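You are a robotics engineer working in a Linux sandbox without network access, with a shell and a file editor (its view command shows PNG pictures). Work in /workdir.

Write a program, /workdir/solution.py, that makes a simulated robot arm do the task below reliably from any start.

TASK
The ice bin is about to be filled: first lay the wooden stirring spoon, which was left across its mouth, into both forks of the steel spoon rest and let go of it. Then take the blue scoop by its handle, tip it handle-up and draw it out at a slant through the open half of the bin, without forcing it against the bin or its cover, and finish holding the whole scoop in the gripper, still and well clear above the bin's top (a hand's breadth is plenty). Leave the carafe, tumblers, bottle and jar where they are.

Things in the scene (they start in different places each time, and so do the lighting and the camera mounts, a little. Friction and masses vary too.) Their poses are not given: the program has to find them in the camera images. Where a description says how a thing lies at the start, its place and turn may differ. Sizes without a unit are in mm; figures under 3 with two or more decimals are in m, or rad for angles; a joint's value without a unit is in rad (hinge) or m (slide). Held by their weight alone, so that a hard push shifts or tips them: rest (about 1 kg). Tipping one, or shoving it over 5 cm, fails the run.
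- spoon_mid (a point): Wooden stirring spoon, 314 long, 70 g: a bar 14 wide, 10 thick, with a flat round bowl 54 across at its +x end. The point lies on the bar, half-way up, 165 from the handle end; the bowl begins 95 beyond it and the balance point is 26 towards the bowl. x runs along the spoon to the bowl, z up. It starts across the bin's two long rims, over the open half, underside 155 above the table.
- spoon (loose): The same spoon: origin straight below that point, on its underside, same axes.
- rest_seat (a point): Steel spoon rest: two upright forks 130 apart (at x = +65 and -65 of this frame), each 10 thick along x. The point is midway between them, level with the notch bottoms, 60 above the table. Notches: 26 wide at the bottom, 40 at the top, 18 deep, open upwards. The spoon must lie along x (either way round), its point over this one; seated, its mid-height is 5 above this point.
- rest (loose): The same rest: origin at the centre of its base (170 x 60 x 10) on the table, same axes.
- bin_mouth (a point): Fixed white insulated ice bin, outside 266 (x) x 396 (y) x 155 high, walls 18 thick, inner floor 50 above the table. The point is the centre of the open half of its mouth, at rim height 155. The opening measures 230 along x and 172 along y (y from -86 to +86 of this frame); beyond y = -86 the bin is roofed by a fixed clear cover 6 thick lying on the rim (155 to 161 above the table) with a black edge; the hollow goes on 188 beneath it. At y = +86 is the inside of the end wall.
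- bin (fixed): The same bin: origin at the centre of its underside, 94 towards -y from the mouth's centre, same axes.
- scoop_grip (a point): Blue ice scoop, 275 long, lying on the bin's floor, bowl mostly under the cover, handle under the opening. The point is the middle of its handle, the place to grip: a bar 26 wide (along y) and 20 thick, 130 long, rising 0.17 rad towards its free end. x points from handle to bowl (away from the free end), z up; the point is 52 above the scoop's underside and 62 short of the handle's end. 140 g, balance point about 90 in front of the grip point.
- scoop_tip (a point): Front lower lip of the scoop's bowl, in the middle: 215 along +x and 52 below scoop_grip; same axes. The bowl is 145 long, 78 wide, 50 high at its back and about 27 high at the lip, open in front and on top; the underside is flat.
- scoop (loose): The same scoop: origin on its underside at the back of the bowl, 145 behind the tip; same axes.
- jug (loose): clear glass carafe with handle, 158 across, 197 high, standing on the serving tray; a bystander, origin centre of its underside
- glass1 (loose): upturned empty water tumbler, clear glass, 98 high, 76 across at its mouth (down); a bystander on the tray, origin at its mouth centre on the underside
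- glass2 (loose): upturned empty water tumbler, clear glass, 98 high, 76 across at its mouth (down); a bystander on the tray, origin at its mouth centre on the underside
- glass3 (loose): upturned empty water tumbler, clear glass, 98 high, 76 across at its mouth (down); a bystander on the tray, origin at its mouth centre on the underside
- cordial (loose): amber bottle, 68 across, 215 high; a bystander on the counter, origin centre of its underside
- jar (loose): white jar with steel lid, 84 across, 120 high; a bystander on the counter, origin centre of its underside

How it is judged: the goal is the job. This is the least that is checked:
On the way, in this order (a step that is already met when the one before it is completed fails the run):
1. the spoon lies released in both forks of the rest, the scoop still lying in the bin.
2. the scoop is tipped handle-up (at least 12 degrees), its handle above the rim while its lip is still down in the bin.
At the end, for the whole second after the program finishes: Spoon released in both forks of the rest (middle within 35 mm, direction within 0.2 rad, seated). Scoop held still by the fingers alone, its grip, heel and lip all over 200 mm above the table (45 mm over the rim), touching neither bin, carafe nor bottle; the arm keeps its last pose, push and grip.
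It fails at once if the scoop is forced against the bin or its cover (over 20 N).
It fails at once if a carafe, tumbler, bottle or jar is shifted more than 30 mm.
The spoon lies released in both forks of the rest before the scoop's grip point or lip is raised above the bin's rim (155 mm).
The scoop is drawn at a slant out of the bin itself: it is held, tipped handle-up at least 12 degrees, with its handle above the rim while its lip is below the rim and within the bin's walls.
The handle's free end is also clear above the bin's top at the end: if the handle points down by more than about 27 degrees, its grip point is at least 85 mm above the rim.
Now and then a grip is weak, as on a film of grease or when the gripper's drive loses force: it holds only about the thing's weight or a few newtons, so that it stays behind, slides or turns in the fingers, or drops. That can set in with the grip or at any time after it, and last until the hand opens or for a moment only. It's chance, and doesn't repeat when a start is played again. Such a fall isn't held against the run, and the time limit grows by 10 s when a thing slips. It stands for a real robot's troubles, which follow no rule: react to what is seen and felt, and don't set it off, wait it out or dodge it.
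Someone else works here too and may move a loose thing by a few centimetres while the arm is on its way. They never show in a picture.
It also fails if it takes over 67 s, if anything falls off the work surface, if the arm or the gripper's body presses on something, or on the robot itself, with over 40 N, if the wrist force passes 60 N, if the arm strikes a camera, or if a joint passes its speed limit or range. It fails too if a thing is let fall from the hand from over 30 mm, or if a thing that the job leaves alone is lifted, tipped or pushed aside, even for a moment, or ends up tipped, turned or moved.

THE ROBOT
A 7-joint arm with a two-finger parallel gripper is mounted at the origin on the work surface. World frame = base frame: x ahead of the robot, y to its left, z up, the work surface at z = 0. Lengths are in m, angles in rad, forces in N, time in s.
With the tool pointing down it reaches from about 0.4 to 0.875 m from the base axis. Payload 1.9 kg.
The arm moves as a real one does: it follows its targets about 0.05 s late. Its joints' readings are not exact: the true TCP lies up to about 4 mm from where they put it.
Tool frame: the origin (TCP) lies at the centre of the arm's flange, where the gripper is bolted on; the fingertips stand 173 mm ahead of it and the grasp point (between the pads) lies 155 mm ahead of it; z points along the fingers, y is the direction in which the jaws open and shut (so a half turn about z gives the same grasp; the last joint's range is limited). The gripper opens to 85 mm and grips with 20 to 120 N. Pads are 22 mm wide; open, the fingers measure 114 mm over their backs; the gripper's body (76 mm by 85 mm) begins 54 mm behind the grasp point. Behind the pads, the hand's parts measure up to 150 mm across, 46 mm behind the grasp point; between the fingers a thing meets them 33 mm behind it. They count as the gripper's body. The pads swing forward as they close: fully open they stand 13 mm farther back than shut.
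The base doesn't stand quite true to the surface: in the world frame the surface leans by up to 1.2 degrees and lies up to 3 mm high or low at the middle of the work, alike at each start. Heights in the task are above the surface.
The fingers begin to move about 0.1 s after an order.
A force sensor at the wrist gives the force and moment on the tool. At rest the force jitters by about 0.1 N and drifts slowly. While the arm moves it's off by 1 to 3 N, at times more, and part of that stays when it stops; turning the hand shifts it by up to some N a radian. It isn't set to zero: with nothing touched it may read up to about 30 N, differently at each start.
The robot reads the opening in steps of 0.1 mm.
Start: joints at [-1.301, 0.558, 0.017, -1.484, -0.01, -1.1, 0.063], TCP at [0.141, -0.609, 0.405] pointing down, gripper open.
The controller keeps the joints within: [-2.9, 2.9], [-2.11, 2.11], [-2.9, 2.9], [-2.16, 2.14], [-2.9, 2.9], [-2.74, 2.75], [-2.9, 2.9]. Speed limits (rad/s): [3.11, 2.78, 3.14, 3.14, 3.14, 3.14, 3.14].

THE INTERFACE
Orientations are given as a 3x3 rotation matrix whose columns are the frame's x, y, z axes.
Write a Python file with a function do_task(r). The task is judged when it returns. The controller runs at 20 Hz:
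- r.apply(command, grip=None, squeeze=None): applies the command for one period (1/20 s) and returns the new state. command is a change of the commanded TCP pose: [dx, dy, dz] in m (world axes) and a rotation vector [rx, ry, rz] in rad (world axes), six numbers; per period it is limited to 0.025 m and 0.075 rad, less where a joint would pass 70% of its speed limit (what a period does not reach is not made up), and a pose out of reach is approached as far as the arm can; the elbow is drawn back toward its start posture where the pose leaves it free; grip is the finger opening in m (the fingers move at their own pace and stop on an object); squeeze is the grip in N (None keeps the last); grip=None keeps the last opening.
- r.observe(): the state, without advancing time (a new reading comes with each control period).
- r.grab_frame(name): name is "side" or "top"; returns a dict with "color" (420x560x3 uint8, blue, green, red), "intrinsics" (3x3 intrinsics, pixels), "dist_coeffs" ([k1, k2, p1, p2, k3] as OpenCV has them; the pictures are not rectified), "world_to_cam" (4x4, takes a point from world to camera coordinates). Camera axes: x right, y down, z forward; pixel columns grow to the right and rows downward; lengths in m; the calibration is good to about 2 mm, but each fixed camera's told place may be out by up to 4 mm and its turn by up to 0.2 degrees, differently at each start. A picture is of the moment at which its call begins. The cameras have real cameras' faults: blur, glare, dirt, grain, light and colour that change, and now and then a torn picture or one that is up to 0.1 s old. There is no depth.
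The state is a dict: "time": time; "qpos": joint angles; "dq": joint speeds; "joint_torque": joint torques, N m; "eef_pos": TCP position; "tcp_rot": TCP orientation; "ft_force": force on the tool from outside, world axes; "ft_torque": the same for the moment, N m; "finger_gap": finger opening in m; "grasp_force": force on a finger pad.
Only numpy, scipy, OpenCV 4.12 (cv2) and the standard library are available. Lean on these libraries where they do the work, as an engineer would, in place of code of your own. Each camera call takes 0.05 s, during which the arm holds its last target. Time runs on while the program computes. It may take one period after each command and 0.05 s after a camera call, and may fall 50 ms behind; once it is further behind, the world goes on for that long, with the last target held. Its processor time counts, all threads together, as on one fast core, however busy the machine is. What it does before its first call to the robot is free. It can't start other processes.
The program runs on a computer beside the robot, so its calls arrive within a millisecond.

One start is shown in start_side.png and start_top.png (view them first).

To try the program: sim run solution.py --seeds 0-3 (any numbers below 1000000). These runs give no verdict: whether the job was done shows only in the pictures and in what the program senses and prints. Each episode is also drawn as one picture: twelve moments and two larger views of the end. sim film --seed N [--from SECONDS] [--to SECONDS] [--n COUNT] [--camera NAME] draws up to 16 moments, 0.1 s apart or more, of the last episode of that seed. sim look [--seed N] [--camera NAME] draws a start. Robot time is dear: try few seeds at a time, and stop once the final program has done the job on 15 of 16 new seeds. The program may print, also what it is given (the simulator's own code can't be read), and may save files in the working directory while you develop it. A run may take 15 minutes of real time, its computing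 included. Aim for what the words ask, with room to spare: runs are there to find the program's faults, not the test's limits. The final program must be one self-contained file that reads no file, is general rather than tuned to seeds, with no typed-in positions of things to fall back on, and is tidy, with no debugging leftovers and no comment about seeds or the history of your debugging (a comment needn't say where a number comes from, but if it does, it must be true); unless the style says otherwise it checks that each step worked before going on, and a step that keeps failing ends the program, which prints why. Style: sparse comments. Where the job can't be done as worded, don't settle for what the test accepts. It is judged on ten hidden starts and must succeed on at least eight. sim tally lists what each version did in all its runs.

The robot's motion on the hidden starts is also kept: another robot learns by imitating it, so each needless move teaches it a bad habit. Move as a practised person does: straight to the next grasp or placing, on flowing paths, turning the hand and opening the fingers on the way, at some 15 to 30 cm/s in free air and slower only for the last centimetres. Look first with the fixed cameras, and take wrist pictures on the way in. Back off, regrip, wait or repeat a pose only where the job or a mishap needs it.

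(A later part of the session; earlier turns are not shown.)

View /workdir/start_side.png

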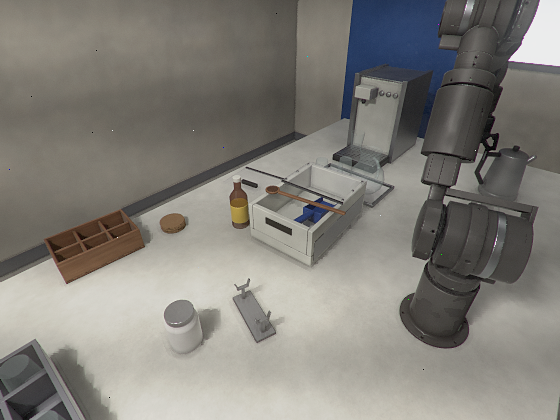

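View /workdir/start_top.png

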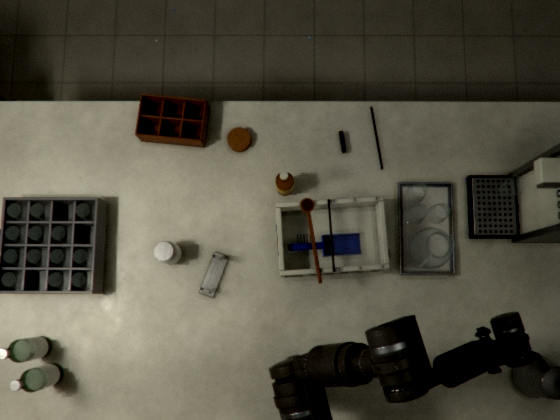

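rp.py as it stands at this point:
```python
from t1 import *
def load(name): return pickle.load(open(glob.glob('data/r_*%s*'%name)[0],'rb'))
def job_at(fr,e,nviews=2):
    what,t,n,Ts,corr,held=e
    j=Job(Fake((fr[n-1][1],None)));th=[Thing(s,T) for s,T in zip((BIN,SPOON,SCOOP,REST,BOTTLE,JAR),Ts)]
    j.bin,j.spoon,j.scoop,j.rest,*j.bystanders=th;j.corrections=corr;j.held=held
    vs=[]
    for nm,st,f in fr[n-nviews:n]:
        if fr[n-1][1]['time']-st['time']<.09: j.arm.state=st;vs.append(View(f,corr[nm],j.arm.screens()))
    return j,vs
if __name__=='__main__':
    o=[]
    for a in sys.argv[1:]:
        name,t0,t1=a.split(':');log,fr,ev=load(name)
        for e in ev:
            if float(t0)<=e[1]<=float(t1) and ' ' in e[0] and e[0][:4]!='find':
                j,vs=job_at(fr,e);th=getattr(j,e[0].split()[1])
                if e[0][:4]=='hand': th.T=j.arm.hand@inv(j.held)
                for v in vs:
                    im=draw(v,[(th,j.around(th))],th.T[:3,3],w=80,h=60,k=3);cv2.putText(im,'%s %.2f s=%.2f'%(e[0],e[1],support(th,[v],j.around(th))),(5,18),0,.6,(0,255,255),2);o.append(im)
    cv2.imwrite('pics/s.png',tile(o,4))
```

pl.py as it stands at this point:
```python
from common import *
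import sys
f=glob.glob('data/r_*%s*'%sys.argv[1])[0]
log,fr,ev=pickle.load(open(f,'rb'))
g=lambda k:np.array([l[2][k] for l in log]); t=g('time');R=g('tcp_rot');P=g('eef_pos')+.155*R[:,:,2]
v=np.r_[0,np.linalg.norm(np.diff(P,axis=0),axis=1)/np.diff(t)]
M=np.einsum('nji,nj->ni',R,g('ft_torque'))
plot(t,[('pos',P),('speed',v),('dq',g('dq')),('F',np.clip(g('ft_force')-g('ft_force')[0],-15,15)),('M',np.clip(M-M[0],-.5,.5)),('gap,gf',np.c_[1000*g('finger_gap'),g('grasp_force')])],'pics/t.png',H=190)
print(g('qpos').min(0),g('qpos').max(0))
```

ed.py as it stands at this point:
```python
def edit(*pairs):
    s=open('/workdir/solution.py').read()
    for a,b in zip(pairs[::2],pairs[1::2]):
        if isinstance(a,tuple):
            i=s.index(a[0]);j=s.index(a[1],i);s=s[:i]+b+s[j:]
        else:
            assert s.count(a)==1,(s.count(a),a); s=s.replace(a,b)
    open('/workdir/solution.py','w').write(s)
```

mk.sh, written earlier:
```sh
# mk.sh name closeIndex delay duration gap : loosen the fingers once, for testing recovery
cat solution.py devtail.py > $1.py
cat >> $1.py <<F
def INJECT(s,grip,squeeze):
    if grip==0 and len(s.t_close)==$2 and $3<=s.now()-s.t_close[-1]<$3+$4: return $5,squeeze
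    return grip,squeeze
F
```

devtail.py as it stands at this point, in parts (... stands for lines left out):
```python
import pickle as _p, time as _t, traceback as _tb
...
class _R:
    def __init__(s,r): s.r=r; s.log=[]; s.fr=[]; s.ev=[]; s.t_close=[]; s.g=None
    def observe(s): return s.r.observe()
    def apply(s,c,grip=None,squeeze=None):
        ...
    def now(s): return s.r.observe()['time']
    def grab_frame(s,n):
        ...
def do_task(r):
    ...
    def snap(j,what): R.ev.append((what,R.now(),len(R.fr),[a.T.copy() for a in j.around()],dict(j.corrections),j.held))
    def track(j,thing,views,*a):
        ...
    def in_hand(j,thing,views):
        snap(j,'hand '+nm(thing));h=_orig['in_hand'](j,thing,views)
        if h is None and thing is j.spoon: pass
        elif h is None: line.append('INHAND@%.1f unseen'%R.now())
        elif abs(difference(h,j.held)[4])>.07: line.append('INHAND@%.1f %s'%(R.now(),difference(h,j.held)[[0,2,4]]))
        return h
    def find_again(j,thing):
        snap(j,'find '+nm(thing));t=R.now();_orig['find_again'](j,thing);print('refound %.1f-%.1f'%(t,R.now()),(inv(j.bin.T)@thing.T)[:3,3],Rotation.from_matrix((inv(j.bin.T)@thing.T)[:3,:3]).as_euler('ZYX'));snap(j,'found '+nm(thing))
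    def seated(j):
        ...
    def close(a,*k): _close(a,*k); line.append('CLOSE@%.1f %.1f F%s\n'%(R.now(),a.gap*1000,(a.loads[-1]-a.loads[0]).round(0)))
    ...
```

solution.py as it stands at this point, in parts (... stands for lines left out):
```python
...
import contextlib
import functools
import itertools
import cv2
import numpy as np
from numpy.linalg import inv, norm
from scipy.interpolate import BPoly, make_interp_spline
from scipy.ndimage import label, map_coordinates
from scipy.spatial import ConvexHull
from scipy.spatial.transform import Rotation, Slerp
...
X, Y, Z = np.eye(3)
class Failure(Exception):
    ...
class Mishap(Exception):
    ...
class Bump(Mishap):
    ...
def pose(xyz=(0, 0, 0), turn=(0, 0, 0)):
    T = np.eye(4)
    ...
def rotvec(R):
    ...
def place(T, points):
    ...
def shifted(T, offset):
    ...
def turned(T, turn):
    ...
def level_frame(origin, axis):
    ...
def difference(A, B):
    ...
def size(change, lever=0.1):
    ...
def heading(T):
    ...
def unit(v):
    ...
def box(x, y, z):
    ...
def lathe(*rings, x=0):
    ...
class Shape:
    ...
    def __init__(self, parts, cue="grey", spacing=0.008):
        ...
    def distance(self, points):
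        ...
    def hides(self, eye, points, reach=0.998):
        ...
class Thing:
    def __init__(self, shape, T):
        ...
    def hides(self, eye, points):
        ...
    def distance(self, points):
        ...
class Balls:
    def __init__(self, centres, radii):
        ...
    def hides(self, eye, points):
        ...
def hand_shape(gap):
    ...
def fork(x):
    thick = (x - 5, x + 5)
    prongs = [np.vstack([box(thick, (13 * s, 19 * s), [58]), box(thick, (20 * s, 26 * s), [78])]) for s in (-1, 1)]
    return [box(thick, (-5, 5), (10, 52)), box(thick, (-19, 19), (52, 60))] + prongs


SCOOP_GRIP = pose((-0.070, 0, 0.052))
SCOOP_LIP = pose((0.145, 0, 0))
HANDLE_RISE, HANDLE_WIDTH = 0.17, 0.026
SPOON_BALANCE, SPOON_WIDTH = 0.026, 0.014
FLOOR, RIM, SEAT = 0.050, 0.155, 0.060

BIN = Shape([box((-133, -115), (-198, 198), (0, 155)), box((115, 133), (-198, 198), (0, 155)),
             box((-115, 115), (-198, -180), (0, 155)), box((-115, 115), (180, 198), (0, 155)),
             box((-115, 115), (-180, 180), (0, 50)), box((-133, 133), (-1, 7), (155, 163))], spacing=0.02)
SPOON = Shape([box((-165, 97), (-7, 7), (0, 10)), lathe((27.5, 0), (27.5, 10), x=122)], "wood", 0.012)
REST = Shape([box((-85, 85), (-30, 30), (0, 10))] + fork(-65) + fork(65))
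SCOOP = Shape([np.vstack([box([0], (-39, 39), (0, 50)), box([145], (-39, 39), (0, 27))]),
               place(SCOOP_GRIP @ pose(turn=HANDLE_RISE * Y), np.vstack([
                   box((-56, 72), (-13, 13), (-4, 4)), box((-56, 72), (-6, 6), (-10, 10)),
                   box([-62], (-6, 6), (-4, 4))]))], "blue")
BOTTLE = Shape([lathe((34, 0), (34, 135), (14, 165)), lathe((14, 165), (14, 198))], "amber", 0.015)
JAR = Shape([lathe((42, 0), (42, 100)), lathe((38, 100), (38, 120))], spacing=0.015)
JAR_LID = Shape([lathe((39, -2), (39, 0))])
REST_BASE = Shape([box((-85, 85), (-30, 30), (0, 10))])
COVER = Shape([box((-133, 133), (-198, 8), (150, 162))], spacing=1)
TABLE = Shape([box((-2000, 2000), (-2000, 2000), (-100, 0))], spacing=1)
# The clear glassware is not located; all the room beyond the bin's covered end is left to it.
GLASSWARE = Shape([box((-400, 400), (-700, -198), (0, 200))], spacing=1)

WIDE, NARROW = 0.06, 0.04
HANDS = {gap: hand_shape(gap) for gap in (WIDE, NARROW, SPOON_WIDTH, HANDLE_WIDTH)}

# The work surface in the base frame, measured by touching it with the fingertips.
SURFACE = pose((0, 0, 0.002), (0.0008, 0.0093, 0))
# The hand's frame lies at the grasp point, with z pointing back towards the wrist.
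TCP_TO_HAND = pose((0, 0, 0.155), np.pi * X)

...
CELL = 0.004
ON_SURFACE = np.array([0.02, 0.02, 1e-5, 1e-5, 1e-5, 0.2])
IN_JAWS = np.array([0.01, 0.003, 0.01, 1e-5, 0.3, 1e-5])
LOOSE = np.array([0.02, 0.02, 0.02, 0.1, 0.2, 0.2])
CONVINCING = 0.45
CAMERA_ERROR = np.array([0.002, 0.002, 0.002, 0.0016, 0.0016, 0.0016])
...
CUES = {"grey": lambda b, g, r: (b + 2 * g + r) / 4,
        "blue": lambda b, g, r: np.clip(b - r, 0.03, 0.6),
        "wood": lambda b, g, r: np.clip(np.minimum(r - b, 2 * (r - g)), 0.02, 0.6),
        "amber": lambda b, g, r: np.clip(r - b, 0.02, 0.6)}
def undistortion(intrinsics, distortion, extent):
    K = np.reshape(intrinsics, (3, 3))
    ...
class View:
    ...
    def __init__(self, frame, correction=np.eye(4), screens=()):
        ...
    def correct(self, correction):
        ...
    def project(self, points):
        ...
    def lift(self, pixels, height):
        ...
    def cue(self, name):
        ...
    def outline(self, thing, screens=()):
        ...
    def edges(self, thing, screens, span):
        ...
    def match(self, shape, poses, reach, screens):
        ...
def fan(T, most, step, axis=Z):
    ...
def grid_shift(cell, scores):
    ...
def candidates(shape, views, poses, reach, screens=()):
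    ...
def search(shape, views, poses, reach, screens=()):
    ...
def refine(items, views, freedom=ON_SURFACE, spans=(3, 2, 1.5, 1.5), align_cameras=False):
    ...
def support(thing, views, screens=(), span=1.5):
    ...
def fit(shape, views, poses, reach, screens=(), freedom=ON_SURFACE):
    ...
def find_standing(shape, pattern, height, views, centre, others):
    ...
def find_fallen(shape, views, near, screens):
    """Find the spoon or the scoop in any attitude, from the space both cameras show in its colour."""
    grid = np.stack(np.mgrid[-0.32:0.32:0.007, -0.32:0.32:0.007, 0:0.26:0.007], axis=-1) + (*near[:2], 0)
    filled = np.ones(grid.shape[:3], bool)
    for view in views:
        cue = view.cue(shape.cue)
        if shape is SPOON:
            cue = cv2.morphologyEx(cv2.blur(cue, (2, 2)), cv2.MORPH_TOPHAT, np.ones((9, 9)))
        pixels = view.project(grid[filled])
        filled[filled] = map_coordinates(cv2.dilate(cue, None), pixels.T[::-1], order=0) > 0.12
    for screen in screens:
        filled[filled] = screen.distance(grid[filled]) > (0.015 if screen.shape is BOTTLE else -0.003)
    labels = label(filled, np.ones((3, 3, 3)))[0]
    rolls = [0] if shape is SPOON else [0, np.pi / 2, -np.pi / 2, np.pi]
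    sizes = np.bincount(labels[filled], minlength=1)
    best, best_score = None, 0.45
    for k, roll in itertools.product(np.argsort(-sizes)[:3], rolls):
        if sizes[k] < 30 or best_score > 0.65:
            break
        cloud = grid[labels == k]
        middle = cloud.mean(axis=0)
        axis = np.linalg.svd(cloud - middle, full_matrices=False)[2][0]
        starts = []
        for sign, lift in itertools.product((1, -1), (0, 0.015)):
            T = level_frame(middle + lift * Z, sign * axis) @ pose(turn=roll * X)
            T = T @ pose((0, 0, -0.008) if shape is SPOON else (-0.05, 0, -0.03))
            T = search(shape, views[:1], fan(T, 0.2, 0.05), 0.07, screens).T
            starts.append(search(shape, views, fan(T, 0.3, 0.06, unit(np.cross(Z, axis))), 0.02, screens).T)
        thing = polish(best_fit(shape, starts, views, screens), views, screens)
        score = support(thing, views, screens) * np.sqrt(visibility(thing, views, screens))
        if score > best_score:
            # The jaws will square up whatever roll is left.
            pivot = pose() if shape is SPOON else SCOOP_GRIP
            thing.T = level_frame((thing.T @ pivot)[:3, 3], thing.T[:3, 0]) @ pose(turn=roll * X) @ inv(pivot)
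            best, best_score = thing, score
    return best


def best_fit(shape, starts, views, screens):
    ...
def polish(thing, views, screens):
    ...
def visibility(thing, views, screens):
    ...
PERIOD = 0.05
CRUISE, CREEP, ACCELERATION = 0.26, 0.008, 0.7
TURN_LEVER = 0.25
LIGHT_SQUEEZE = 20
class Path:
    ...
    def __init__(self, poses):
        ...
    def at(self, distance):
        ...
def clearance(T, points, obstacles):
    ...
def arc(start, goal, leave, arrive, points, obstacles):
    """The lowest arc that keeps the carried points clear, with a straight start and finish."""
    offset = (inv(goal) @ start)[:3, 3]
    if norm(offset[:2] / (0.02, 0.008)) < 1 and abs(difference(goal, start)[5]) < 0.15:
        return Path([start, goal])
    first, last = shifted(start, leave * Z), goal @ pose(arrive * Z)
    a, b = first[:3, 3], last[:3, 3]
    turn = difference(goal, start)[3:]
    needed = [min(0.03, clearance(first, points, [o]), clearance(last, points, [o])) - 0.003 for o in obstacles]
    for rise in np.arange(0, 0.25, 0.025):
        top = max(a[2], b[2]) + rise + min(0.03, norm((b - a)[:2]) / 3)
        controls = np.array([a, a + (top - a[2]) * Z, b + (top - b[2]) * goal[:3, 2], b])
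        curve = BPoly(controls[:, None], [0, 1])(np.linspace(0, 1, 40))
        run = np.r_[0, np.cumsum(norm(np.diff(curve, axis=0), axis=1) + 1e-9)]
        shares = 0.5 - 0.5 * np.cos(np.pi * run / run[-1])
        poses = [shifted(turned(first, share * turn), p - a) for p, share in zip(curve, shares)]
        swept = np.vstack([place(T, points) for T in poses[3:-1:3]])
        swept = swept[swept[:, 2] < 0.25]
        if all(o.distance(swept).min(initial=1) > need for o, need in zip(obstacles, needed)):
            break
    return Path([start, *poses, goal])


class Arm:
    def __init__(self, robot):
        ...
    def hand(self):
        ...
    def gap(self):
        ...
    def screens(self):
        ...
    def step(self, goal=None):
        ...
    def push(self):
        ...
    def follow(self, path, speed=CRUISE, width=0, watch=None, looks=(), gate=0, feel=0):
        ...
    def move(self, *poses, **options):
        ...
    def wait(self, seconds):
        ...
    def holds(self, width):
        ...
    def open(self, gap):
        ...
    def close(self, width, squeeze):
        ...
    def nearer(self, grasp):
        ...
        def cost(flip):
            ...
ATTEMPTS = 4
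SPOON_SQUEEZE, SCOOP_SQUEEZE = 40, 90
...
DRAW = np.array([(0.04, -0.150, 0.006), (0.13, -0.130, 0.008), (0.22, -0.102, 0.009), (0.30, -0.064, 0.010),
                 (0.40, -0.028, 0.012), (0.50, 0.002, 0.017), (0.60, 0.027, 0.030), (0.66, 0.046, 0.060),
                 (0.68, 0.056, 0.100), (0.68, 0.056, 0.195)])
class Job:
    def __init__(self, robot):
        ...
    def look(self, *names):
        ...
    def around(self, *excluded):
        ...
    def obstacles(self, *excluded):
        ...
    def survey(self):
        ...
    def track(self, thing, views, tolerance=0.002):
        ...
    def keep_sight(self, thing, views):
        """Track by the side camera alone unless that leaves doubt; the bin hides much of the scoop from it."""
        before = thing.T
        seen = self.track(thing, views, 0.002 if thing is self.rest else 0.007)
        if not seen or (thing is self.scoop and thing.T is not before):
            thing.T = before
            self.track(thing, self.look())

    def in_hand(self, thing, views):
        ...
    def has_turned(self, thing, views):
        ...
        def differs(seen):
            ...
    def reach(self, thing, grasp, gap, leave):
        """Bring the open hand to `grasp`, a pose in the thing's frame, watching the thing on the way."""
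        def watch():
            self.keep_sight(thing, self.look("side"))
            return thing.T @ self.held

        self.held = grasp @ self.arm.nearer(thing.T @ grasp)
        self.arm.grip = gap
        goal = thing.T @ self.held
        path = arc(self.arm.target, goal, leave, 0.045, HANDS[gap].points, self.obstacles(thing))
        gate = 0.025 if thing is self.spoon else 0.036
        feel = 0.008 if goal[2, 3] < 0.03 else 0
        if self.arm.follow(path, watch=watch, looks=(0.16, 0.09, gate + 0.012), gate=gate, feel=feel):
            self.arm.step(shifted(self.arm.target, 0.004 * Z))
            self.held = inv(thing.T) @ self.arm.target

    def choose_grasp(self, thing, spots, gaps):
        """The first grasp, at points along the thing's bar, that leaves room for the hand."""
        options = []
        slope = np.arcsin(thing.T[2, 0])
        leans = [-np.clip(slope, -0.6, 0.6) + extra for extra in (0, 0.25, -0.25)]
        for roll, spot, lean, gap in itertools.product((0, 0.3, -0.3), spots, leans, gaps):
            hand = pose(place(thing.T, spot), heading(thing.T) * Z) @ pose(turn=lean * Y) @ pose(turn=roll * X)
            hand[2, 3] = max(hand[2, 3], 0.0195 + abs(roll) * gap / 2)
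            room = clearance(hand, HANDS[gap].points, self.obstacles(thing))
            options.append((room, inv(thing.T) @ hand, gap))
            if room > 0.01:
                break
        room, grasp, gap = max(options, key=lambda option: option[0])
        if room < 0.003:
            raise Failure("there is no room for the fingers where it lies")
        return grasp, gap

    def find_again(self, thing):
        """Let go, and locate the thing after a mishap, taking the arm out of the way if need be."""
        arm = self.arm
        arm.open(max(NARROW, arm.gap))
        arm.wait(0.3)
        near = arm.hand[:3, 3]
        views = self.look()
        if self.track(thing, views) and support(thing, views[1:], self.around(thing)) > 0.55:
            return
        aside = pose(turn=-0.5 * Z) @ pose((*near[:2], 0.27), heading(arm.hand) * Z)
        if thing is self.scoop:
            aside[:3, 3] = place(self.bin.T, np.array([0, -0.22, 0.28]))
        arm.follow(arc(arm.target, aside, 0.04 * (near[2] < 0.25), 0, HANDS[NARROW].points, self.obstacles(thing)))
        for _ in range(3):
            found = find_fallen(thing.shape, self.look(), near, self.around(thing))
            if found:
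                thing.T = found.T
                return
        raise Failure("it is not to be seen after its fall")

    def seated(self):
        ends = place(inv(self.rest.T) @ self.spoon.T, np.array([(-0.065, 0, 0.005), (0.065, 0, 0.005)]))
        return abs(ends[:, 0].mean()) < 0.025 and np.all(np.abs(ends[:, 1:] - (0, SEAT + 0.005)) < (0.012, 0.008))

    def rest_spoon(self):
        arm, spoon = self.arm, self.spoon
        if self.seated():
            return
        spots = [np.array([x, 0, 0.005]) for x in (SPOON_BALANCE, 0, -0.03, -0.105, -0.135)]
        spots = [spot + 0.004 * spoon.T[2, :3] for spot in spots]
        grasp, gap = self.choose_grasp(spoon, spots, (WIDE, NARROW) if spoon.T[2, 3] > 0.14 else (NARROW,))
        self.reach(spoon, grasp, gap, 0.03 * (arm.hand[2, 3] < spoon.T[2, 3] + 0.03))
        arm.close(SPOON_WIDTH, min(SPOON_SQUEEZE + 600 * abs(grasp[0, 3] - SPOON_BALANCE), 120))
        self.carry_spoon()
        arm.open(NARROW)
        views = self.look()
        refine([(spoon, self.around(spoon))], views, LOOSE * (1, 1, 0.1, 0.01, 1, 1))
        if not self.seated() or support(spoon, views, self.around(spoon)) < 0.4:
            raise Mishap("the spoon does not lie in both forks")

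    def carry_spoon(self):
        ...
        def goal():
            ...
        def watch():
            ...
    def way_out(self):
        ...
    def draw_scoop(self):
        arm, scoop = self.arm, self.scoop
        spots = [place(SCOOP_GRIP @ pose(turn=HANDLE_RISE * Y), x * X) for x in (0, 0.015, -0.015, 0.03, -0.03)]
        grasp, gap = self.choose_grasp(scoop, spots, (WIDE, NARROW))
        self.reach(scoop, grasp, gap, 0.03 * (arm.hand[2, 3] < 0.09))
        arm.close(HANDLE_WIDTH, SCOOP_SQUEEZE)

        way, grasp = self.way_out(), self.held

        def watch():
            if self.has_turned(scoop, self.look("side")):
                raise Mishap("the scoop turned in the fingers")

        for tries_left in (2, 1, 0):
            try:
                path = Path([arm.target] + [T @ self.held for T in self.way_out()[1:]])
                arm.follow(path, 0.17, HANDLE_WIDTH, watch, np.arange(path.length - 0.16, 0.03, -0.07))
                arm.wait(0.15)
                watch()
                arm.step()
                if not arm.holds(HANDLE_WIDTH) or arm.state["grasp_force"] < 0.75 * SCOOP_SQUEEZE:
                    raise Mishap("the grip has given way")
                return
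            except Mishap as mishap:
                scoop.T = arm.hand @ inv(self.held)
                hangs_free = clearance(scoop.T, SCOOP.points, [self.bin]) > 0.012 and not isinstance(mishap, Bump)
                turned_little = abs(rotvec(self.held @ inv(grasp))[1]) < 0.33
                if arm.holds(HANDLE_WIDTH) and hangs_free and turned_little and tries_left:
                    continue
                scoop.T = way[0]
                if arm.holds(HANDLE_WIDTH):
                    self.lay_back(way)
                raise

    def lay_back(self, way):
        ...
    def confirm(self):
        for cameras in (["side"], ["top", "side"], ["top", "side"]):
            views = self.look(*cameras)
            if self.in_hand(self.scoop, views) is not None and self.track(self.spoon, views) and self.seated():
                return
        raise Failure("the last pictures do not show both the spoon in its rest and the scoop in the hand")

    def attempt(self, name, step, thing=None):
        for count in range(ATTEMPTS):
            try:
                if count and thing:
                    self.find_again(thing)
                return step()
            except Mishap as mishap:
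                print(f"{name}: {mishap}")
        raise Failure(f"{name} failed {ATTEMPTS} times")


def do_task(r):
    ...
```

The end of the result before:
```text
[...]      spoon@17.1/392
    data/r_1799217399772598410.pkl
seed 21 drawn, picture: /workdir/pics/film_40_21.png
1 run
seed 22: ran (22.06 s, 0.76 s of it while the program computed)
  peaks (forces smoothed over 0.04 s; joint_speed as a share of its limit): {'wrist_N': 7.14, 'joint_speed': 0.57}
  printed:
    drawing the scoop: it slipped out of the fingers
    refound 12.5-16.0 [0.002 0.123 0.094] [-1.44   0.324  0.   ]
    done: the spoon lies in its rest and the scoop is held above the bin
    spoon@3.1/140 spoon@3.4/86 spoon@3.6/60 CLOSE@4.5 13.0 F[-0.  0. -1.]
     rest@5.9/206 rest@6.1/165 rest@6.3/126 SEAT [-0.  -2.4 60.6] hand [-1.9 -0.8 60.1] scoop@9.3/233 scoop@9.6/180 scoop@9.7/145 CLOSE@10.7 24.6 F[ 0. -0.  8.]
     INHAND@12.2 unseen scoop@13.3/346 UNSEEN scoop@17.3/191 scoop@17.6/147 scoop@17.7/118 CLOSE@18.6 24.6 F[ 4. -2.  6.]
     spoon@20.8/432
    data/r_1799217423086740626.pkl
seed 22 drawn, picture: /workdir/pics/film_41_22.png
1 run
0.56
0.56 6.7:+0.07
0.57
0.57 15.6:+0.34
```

```bash
cd /workdir; python3 rp.py 74159558900:7.8:7.95 99772598410:5.6:13.3; cp pics/s.png pics/u.png; python3 pl.py 99772598410; cat > c.py <<'E'
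from rp import *
log,fr,ev=load('66669472163');e=list(ev[-1]);e[2]=len(fr);j,vs=job_at(fr,e)
a=np.hstack([draw(v,[],j.spoon.T[:3,3],w=96,h=64,k=5) for v in vs])
cv2.imwrite('pics/s.png',np.vstack([a,cv2.imread('pics/u.png')]))
E
python3 c.py
```

View /workdir/pics/s.png

View /workdir/pics/t.png

```text
[-1.30083501  0.2744215   0.01117912 -1.88587659 -0.16524944 -1.23767022
 -1.64365962] [ 0.44578862  0.78945357  0.4349416  -1.47955032  0.57687249 -0.75184804
  0.3930792 ]
```

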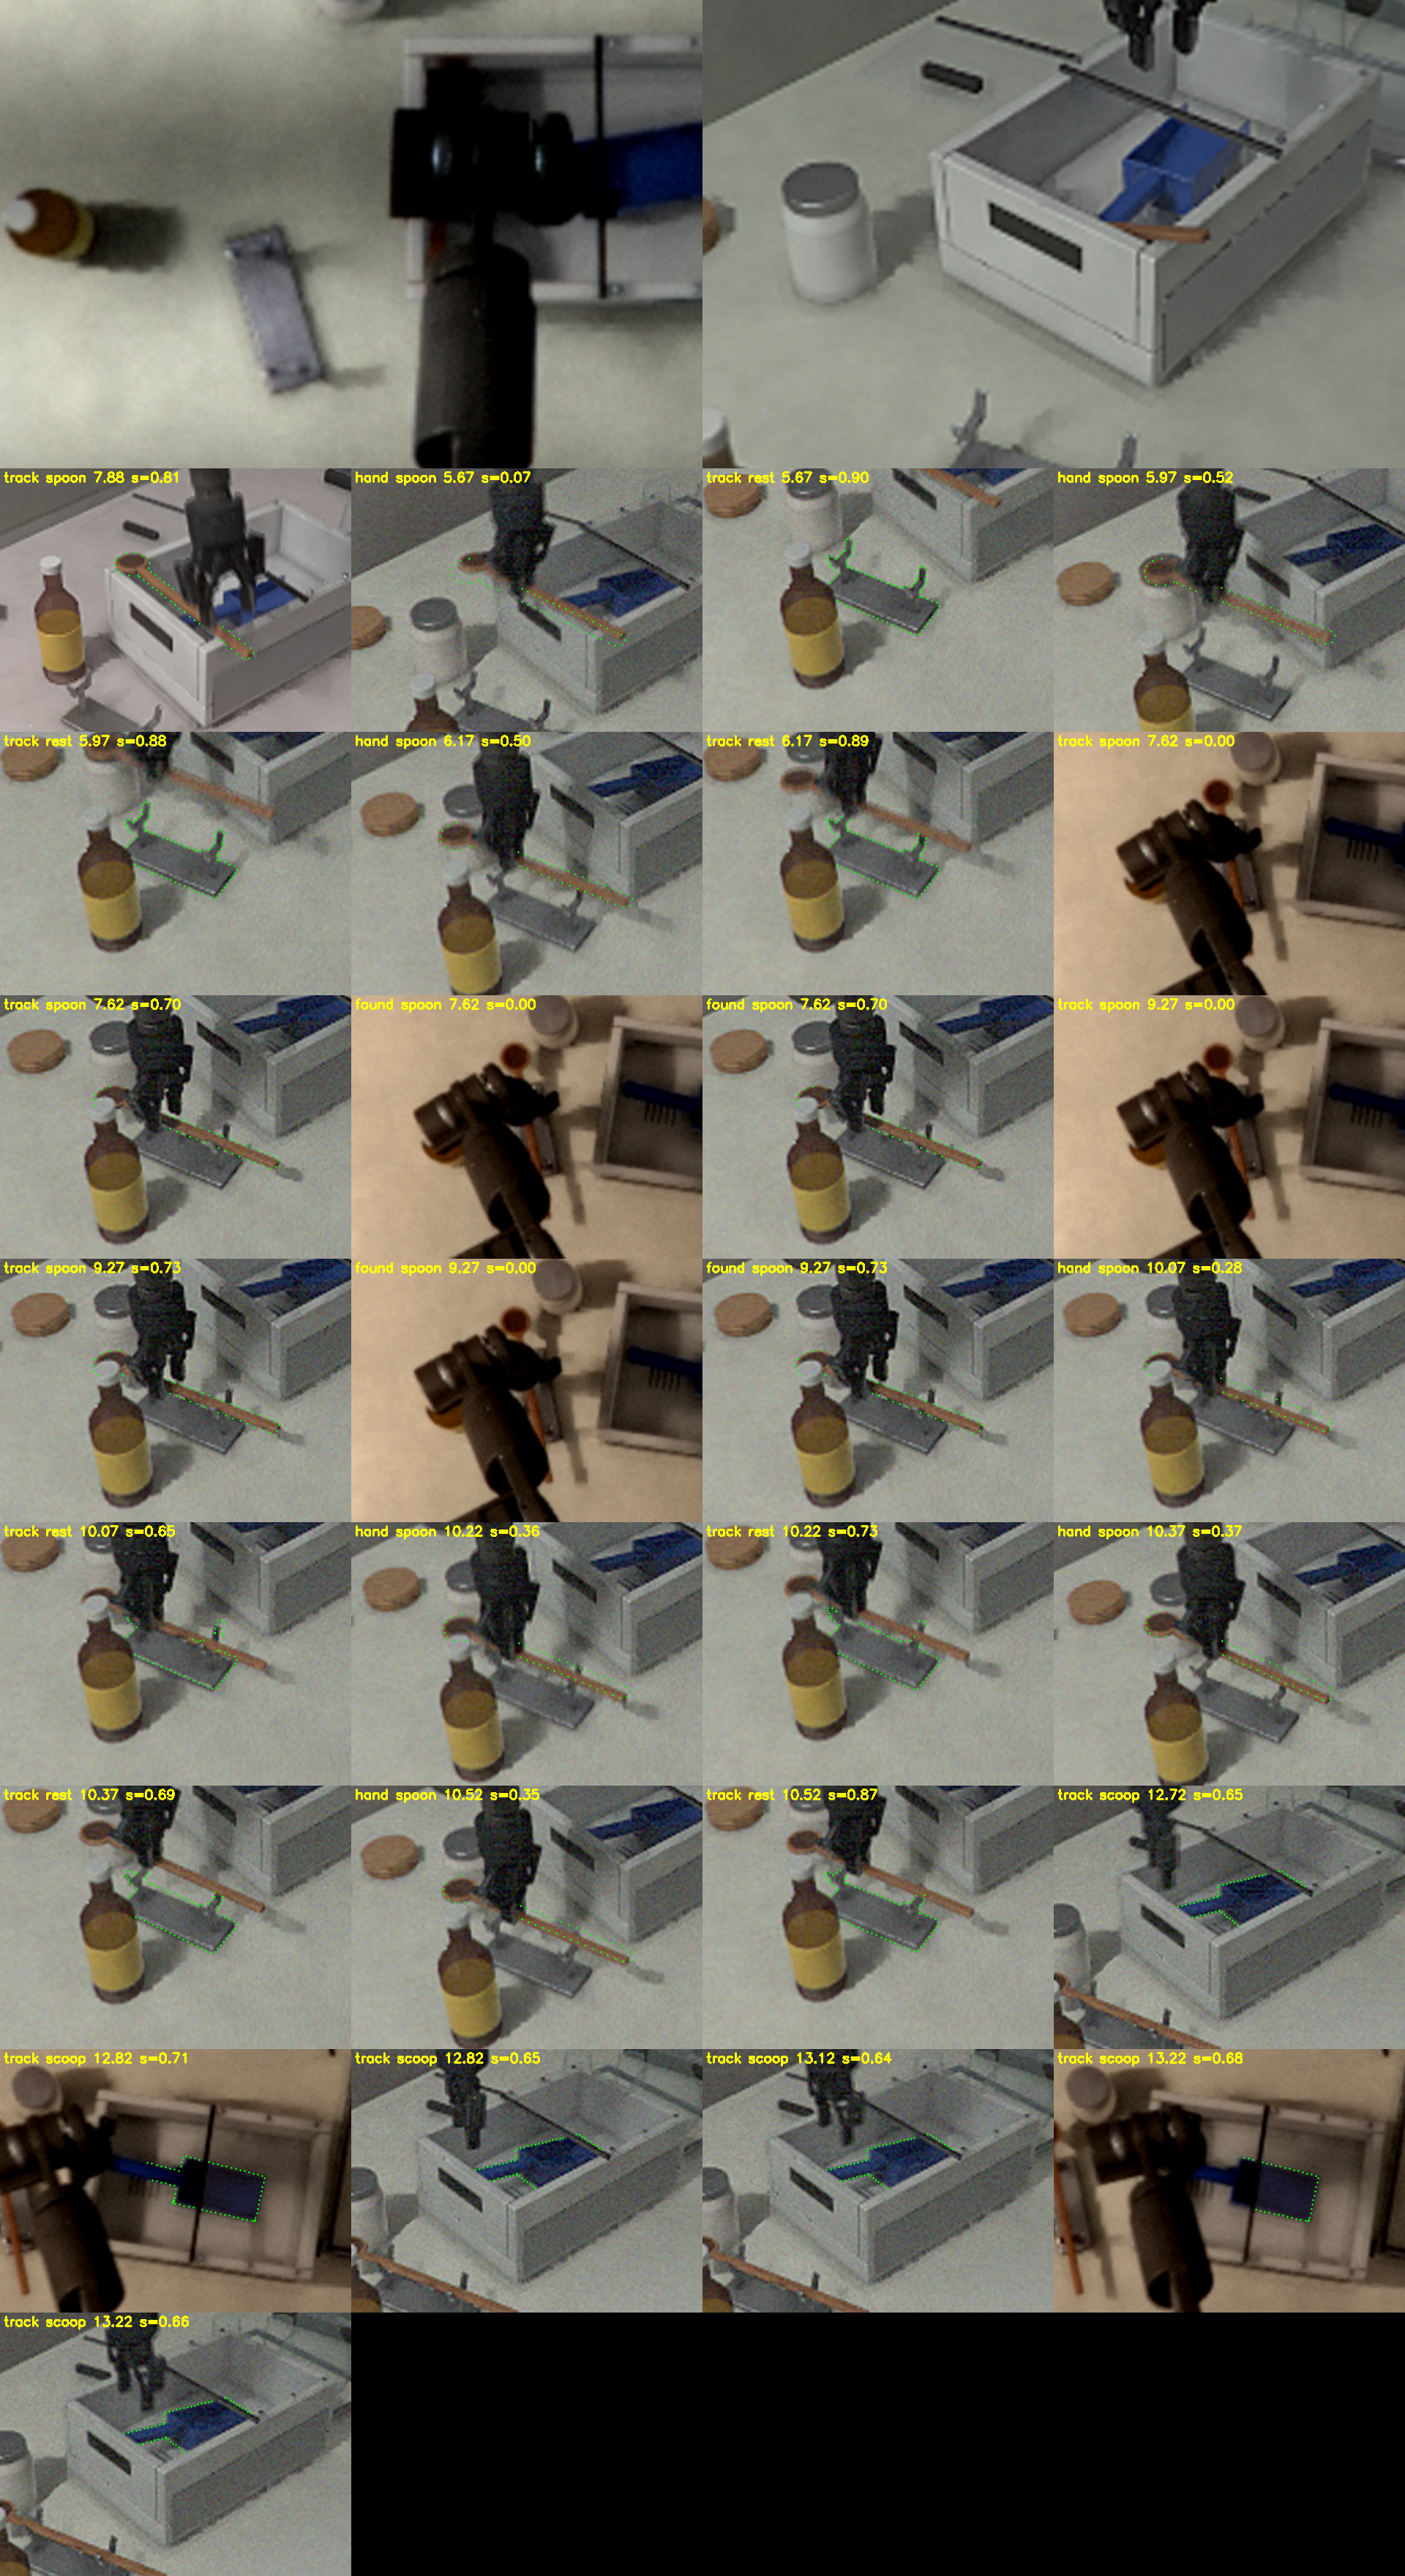

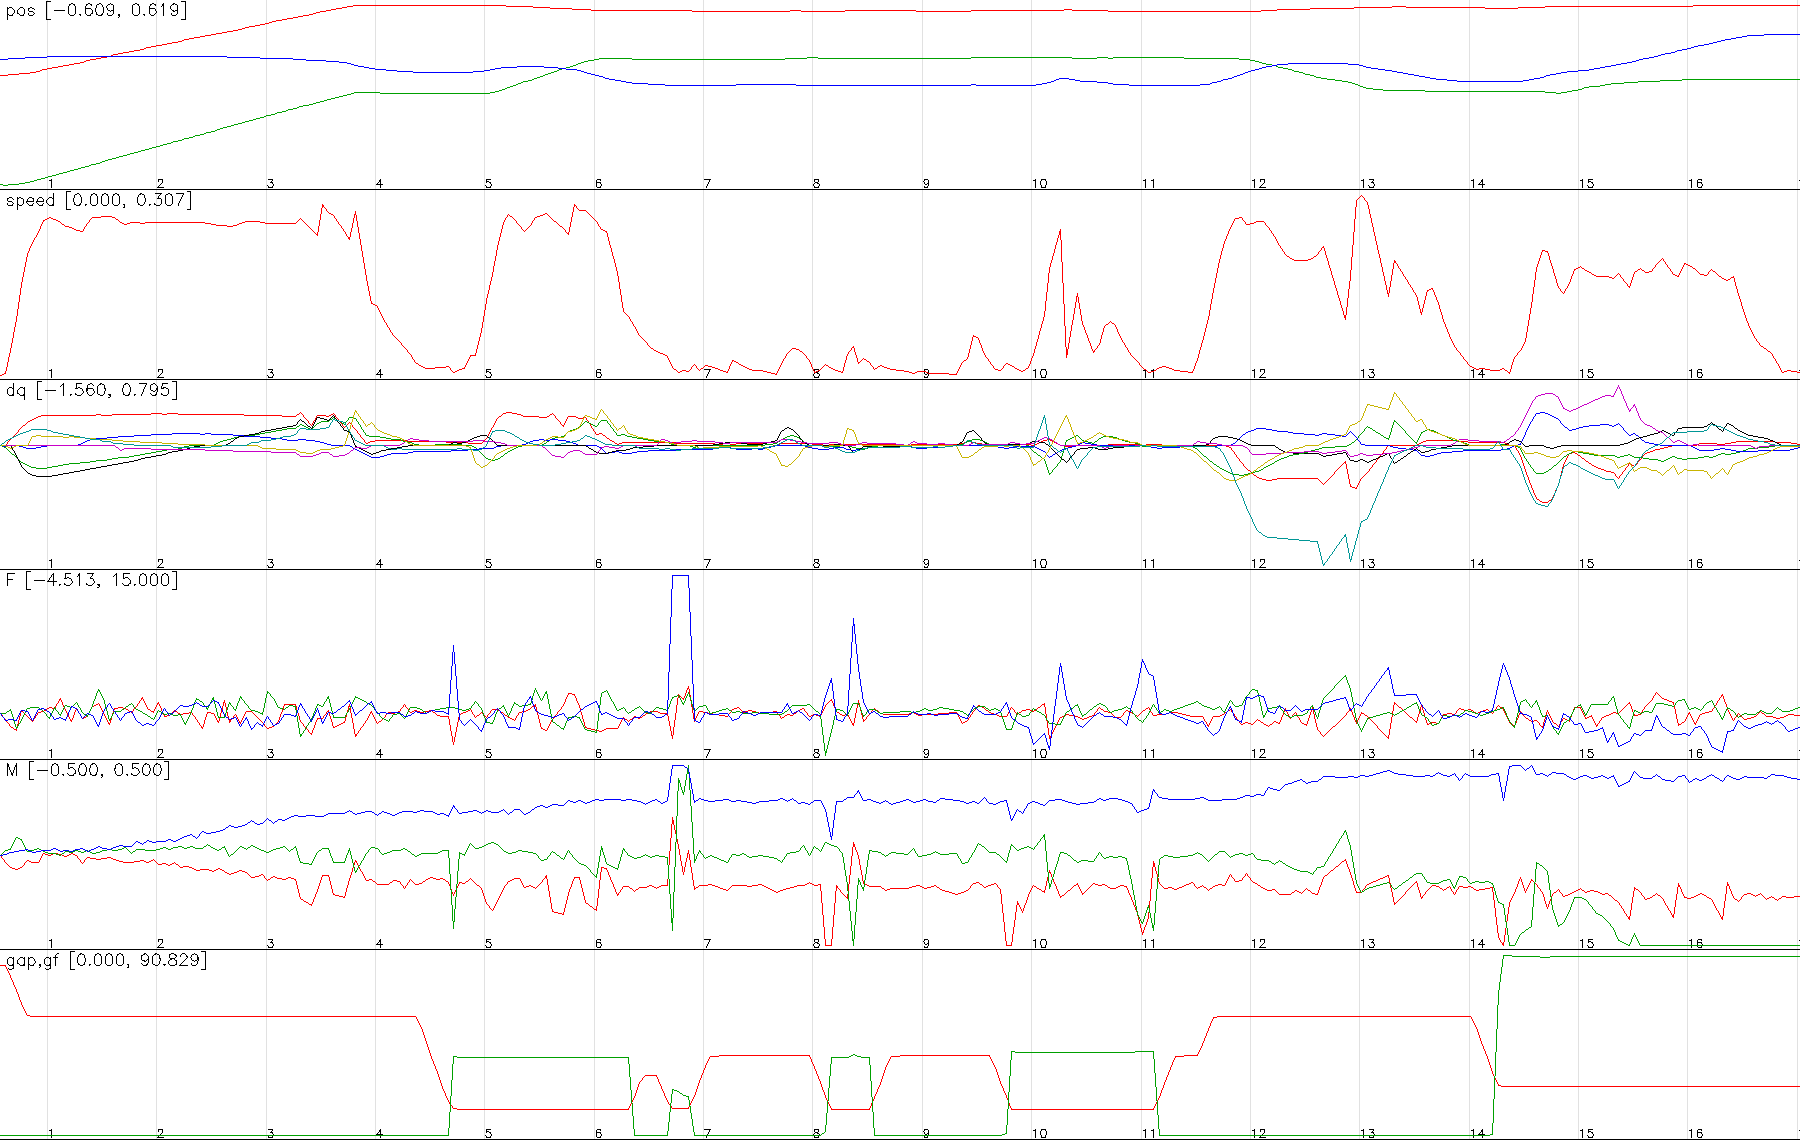

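```bash
cd /workdir; python3 - <<'E'
from ed import edit
edit(("    def find_again(","    def rest_spoon("),'''    def find_again(self, thing, first):
        """Let go and locate the thing after a mishap, moving the arm aside unless it merely stayed behind."""
        arm, screens = self.arm, self.around(thing)
        arm.open(max(NARROW, arm.gap))
        arm.wait(0.2)
        near = arm.hand[:3, 3]
        if first and norm((thing.T[:3, 3] - self.bin.T[:3, 3])[:2]) < 0.18:
            views = self.look()
            if self.track(thing, views) and support(thing, views[1:], screens) > 0.55:
                return
        aside = pose(place(self.bin.T, np.array([0, -0.2, 0.28])), heading(arm.hand) * Z)
        arm.follow(arc(arm.target, aside, 0.04 * (near[2] < 0.22), 0, HANDS[NARROW].points, self.obstacles(thing)))
        for _ in range(3):
            views = self.look()
            self.track(self.rest, views, 0.006)
            found = find_fallen(thing.shape, views, near, screens)
            if found:
                thing.T = found.T
                return
        raise Failure("the thing that fell is not to be seen")

    def seated(self):
        ends = place(inv(self.rest.T) @ self.spoon.T, np.array([(-0.065, 0, 0.005), (0.065, 0, 0.005)]))
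        return abs(ends[:, 0].mean()) < 0.025 and np.all(np.abs(ends[:, 1:] - (0, SEAT + 0.005)) < (0.012, 0.007))

    def looks_seated(self, views):
        """Whether the pictures agree with the spoon lying level in both notches."""
        spoon, screens = self.spoon, self.around(self.spoon)
        spoon.T = pose((*spoon.T[:2, 3], SEAT), heading(spoon.T) * Z)
        refine([(spoon, screens)], views)
        return self.seated() and support(spoon, views, screens) > 0.35

''',
'''        self.carry_spoon()
        arm.open(NARROW)
        views = self.look()
        refine([(spoon, self.around(spoon))], views, LOOSE * (1, 1, 0.1, 0.01, 1, 1))
        if not self.seated() or support(spoon, views, self.around(spoon)) < 0.4:
''','''        lay_at = spoon.T
        try:
            self.carry_spoon()
        except Mishap:
            spoon.T = lay_at
            raise
        arm.open(NARROW)
        if not (self.looks_seated(self.look("side")) or self.looks_seated(self.look())):
''',
"and self.track(self.spoon, views) and self.seated():","and self.looks_seated(views):",
"self.find_again(thing)","self.find_again(thing, count == 1)",
"-0.105, -0.135)]","-0.105, -0.13, -0.15)]",
"0.002 if thing is self.rest else 0.007","{REST: 0.002, SPOON: 0.007, SCOOP: 0.01}[thing.shape]",
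'''        for sign, lift in itertools.product((1, -1), (0, 0.015)):
            T = level_frame(middle + lift * Z, sign * axis) @ pose(turn=roll * X)
            T = T @ pose((0, 0, -0.008) if shape is SPOON else (-0.05, 0, -0.03))
''','''        for sign, part in itertools.product((1, -1), parts):
            T = level_frame(middle, sign * axis) @ pose(turn=roll * X) @ inv(pose(part))
''',
"    sizes = np.bincount",'''    # Where on the thing the middle of that space may lie, as some of it can be hidden.
    parts = [(-0.02, 0, 0.005), (-0.12, 0, 0.005)] if shape is SPOON else [(0.05, 0, 0.03), (0.05, 0, 0.015)]
    sizes = np.bincount''',
"    if norm(offset[:2] / (0.02, 0.008)) < 1 and","    if norm(offset[:2] / (0.02, 0.008)) < 1 and offset[2] > -0.012 and")
E
sed -i "s/def find_again(j,thing):/def find_again(j,thing,*a):/; s/_orig\['find_again'\](j,thing)/_orig['find_again'](j,thing,*a)/" devtail.py
sh mk.sh inj1 1 1.0 0.3 0.03; sh mk.sh inj2 1 1.25 0.3 0.03
sim run inj1.py --seeds 20; sim run inj2.py --seeds 23-25
```

```text
seed 20: ran (21.27 s, 0.78 s of it while the program computed)
  peaks (forces smoothed over 0.04 s; joint_speed as a share of its limit): {'wrist_N': 4.22, 'joint_speed': 0.74}; upsets: ['rest was moved 26 mm at 5.2 s']
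  printed:
    resting the spoon: it slipped out of the fingers
    refound 5.6-9.5 [-0.021  0.158  0.107] [-0.146  0.45  -0.   ]
    the spoon was stopped short of its seat
    the spoon was stopped short of its seat
    the spoon was stopped short of its seat
    the spoon was stopped short of its seat
    stopped: the spoon will not go down into the forks
    spoon@3.1/143 spoon@3.4/88 spoon@3.6/61 CLOSE@4.5 13.1 F[-0.  1.  0.]
     rest@5.6/217 MOVED 26 spoon@6.3/214 UNSEEN rest@9.1/630 spoon@10.9/204 spoon@11.2/176 spoon@11.4/162 CLOSE@12.2 11.0 F[ 2. -1.  3.]
     rest@13.8/280 rest@14.1/242 rest@14.3/213 rest@15.8/203 rest@17.4/199 rest@19.0/200
    data/r_1799217477948105916.pkl
seed 20 drawn, picture: /workdir/pics/film_42_20.png
1 run
seed 23: ran (24.52 s, 0.87 s of it while the program computed)
  peaks (forces smoothed over 0.04 s; joint_speed as a share of its limit): {'wrist_N': 28.88, 'joint_speed': 0.52}; upsets: ['rest was moved 27 mm at 5.3 s']
  printed:
    resting the spoon: it slipped out of the fingers
    refound 6.2-10.4 [-0.085  0.257 -0.   ] [-0.006  0.002  0.   ]
    done: the spoon lies in its rest and the scoop is held above the bin
    spoon@3.3/141 spoon@3.6/94 spoon@3.8/58 CLOSE@4.7 13.1 F[-0.  1.  0.]
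     rest@5.8/214 MOVED 27 rest@6.0/189 rest@6.1/156 spoon@6.9/279 UNSEEN rest@10.0/627 SEAT [ 25.8 -95.3  -0.1] hand [  64.1 -554.1  272.3] spoon@12.6/214 spoon@12.9/168 spoon@13.1/142 CLOSE@15.2 9.8 F[-5.  0. 28.]
     rest@15.7/157 rest@16.0/186 rest@16.2/183 SEAT [ 1.6 -1.6 60. ] hand [ 0.4  0.  61.2] scoop@19.2/221 scoop@19.4/170 scoop@19.6/126 CLOSE@20.5 24.6 F[2. 1. 7.]
    
    data/r_1799217500029209529.pkl
seed 24: ran (24.4 s, 0.8 s of it while the program computed)
  peaks (forces smoothed over 0.04 s; joint_speed as a share of its limit): {'wrist_N': 15.08, 'joint_speed': 0.55}; upsets: ['rest was moved 35 mm at 5.5 s']
  printed:
    resting the spoon: it slipped out of the fingers
    refound 6.0-10.2 [-0.053  0.297  0.001] [ 0.023 -0.002  0.   ]
    done: the spoon lies in its rest and the scoop is held above the bin
    spoon@3.3/137 spoon@3.5/91 spoon@3.8/58 CLOSE@4.7 13.0 F[-1.  0. -0.]
     rest@5.9/217 MOVED 35 spoon@6.7/280 UNSEEN rest@9.9/681 spoon@12.4/193 spoon@12.8/119 spoon@13.0/69 CLOSE@15.1 12.6 F[ 0.  1. -1.]
     rest@15.7/167 rest@15.9/156 rest@16.2/134 SEAT [ 3.2 -0.3 60. ] hand [-0.1  0.5 61.5] scoop@19.1/233 scoop@19.4/167 scoop@19.5/134 CLOSE@20.4 24.6 F[2. 1. 6.]
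    
    data/r_1799217500646011710.pkl
seed 25: ran (10.97 s, 0.82 s of it while the program computed)
  peaks (forces smoothed over 0.04 s; joint_speed as a share of its limit): {'wrist_N': 3.52, 'joint_speed': 0.17}
  printed:
    resting the spoon: it slipped out of the fingers
    refound 5.8-9.7 [0.001 0.233 0.001] [ 0.006 -0.011  0.   ]
    stopped: there is no room for the fingers where it lies
    spoon@3.0/138 spoon@3.2/92 spoon@3.5/61 CLOSE@4.4 13.0 F[-0.  0.  1.]
     spoon@6.5/295 UNSEEN rest@9.2/821
    data/r_1799217490045369258.pkl
seed 23 drawn, picture: /workdir/pics/film_45_23.png
seed 24 drawn, picture: /workdir/pics/film_45_24.png
seed 25 drawn, picture: /workdir/pics/film_45_25.png
3 run
```

```bash
cd /workdir; python3 - <<'E'
from ed import edit
edit(("    def choose_grasp(","    def find_again("),'''    def choose_grasp(self, thing, spots, gaps):
        """The first of the (point, preferred lean) spots on the thing that leaves room for the hand."""
        best, best_room = (None, None), 0.003
        square = -np.clip(np.arcsin(thing.T[2, 0]), -0.6, 0.6)
        for roll, (spot, lean), extra, gap in itertools.product((0, 0.25, -0.25), spots, (0, 0.25, -0.25), gaps):
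            pitch = square + lean + extra
            hand = pose(place(thing.T, spot), heading(thing.T) * Z) @ pose(turn=pitch * Y) @ pose(turn=roll * X)
            lowest = 0.0195 + abs(roll) * gap / 2 + 0.008 * abs(pitch)
            hand = hand @ pose(max(lowest - hand[2, 3], 0) * Z)
            room = clearance(hand, HANDS[gap].points, self.obstacles(thing))
            if room > best_room:
                best, best_room = (inv(thing.T) @ hand, gap), room
            if room > 0.01:
                break
        return best

    def rake_spoon(self):
        """With shut fingers, slide a fallen spoon away from what it lies against."""
        arm, spoon, obstacles = self.arm, self.spoon, self.obstacles(self.spoon)
        balance = pose(place(spoon.T, SPOON_BALANCE * X) * (1, 1, 0), heading(spoon.T) * Z)
        cramped = clearance(spoon.T, SPOON.points, obstacles)
        for pull, roll, behind, side in itertools.product((0.055, 0.035), (0, 0.3, 0.45, 0.6), (0.026, 0.02), (1, -1)):
            slide = side * balance[:3, 1]
            start = balance @ pose((0, -side * behind, 0.002 + 0.006 * roll), -side * roll * X) @ pose(0.018 * Z)
            end = balance @ pose((0, side * (pull - 0.015), 0.003)) @ pose(0.018 * Z)
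            room = min(clearance(T, HANDS[0].points, obstacles) for T in (start, end))
            if room > 0.003 and clearance(shifted(spoon.T, pull * slide), SPOON.points, obstacles) > max(cramped, 0.01):
                break
        else:
            raise Failure("there is no room for the fingers where the spoon lies")
        arm.grip = 0
        if arm.follow(arc(arm.target, shifted(start, 0.03 * Z), 0, 0.03, HANDS[0].points, obstacles)) or \\
                arm.move(start, feel=0.008):
            arm.step(shifted(arm.target, 0.001 * Z))
        arm.move(shifted(end, (arm.target[2, 3] - start[2, 3]) * Z), speed=0.08)

''',
'''        if arm.follow(arc(arm.target, shifted(start, 0.03 * Z), 0, 0.03, HANDS[0].points, obstacles)) or \\
                arm.move(start, feel=0.008):
''','''        arm.follow(arc(arm.target, shifted(start, 0.02 * Z), 0, 0.03, HANDS[0].points, obstacles))
        if arm.move(start, feel=0.008):
''',
"(WIDE, NARROW, SPOON_WIDTH, HANDLE_WIDTH)}","(WIDE, NARROW, HANDLE_WIDTH, SPOON_WIDTH, 0)}",
"shifted(self.arm.target, 0.004 * Z))","shifted(self.arm.target, (0.003 - 0.01 * abs(goal[2, 1])) * Z))",
("        spots = [np.array([x, 0, 0.005])","        lay_at ="),'''        # Held by its end, the spoon is within reach of the rest only if the hand leans towards the bowl.
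        spots = [(np.array([x, 0, 0.005]) + 0.004 * spoon.T[2, :3], 0.45 * (x < -0.1))
                 for x in (SPOON_BALANCE, 0, -0.03, -0.105, -0.13, -0.15)]
        grasp, gap = self.choose_grasp(spoon, spots, (WIDE, NARROW) if spoon.T[2, 3] > 0.14 else (NARROW,))
        if grasp is None:
            if spoon.T[2, 3] > 0.012:
                raise Failure("the spoon is wedged where the fingers cannot get at it")
            self.rake_spoon()
            raise Mishap("the spoon had to be pulled clear first")
        self.reach(spoon, grasp, gap, 0.03 * (arm.hand[2, 3] < spoon.T[2, 3] + 0.03))
        squeeze = LIGHT_SQUEEZE if abs(grasp[2, 1]) > 0.1 else SPOON_SQUEEZE
        arm.close(SPOON_WIDTH, squeeze + 400 * abs(grasp[0, 3] - SPOON_BALANCE))
''',
"spots = [place(SCOOP_GRIP @ pose(turn=HANDLE_RISE * Y), x * X) for x in (0, 0.015, -0.015, 0.03, -0.03)]","spots = [(place(HANDLE, x * X), 0) for x in (0, 0.015, -0.015, 0.03, -0.03)]",
"        self.reach(scoop,",'''        if grasp is None:
            raise Failure("there is no room for the fingers at the scoop's handle")
        self.reach(scoop,''',
("place(SCOOP_GRIP @ pose(turn=HANDLE_RISE * Y), np.vstack","BOTTLE ="),'''place(HANDLE, np.vstack([box((-56, 72), (-13, 13), (-4, 4)), box((-56, 72), (-6, 6), (-10, 10)),
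                                        box([-62], (-6, 6), (-4, 4))]))], "blue")
''',
"HANDLE_RISE, HANDLE_WIDTH = 0.17, 0.026","HANDLE = SCOOP_GRIP @ pose(turn=0.17 * Y)\nHANDLE_WIDTH = 0.026",
"TABLE = Shape([box((-2000, 2000), (-2000, 2000), (-100, 0))], spacing=1)\n","")
E
sh mk.sh inj1 1 1.0 0.3 0.03; sh mk.sh inj2 1 1.25 0.3 0.03
sim run inj1.py --seeds 20; sim run inj2.py --seeds 23,25
```

```text
seed 20: ran (22.91 s, 0.81 s of it while the program computed)
  peaks (forces smoothed over 0.04 s; joint_speed as a share of its limit): {'wrist_N': 8.76, 'joint_speed': 0.59}; upsets: ['rest was moved 26 mm at 5.2 s']
  printed:
    resting the spoon: it slipped out of the fingers
    refound 5.7-9.7 [-0.022  0.162  0.106] [-0.11   0.459  0.   ]
    done: the spoon lies in its rest and the scoop is held above the bin
    spoon@3.2/143 spoon@3.5/88 spoon@3.7/61 CLOSE@4.6 13.1 F[ 0.  1. -0.]
     rest@5.6/217 MOVED 26 spoon@6.4/237 UNSEEN rest@9.3/629 spoon@11.1/178 spoon@11.4/145 spoon@11.6/139 CLOSE@12.4 11.3 F[ 2. -1.  2.]
     rest@14.0/240 rest@14.3/191 rest@14.5/172 SEAT [-4.4 -2.5 60. ] hand [-0.5 -0.4 61. ] scoop@17.5/224 MOVED 11 scoop@17.6/206 MOVED 11 scoop@17.7/201 scoop@17.9/174 scoop@18.0/131 CLOSE@18.9 24.6 F[2. 2. 8.]
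    
    data/r_1799217844287611152.pkl
seed 20 drawn, picture: /workdir/pics/film_46_20.png
1 run
seed 23: ran (24.59 s, 0.84 s of it while the program computed)
  peaks (forces smoothed over 0.04 s; joint_speed as a share of its limit): {'wrist_N': 31.86, 'joint_speed': 0.52}; upsets: ['rest was moved 27 mm at 5.3 s']
  printed:
    resting the spoon: it slipped out of the fingers
    refound 6.2-10.4 [-0.084  0.257 -0.001] [-0.006  0.007  0.   ]
    done: the spoon lies in its rest and the scoop is held above the bin
    spoon@3.3/141 spoon@3.6/94 spoon@3.8/58 CLOSE@4.7 13.1 F[-0.  0.  0.]
     rest@5.8/214 MOVED 27 rest@6.0/189 rest@6.1/156 spoon@6.9/279 UNSEEN rest@10.0/627 SEAT [ 26.1 -95.3  -0.6] hand [  64.4 -554.   272.3] spoon@12.6/211 spoon@12.9/168 spoon@13.1/149 CLOSE@15.2 9.8 F[ 2.  3. 32.]
     rest@15.7/174 rest@16.0/193 rest@16.2/188 SEAT [-1.3  0.6 60. ] hand [-1.1  0.4 61.3] scoop@19.3/219 scoop@19.5/168 scoop@19.7/135 CLOSE@20.5 24.6 F[3. 1. 9.]
    
    data/r_1799217866287672348.pkl
seed 25: ran (35.68 s, 1.23 s of it while the program computed)
  peaks (forces smoothed over 0.04 s; joint_speed as a share of its limit): {'wrist_N': 5.77, 'joint_speed': 0.53}
  printed:
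    resting the spoon: it slipped out of the fingers
    refound 5.8-9.7 [0.002 0.235 0.   ] [ 0.023 -0.008  0.   ]
    resting the spoon: the spoon had to be pulled clear first
    refound 15.6-19.7 [0.002 0.253 0.   ] [ 0.039 -0.008  0.   ]
    done: the spoon lies in its rest and the scoop is held above the bin
    spoon@3.0/138 spoon@3.3/92 spoon@3.5/61 CLOSE@4.4 13.0 F[0. 0. 1.]
     spoon@6.5/295 UNSEEN rest@9.3/821 rest@19.3/823 spoon@21.8/187 spoon@22.0/136 spoon@22.3/76 CLOSE@24.4 11.7 F[-0.  0.  1.]
     INHAND@26.7 [ 0.004 -0.006 -0.119] rest@26.7/247 rest@26.9/187 INHAND@27.1 [-0.005  0.002 -0.102] rest@27.1/138 SEAT [ 3.5 -0.3 60. ] hand [ 0.3 -0.2 60.9] scoop@30.5/229 scoop@30.7/177 scoop@30.9/143 CLOSE@31.6 24.6 F[1. 0. 3.]
    
    data/r_1799217872486161491.pkl
seed 23 drawn, picture: /workdir/pics/film_48_23.png
seed 25 drawn, picture: /workdir/pics/film_48_25.png
2 run
```

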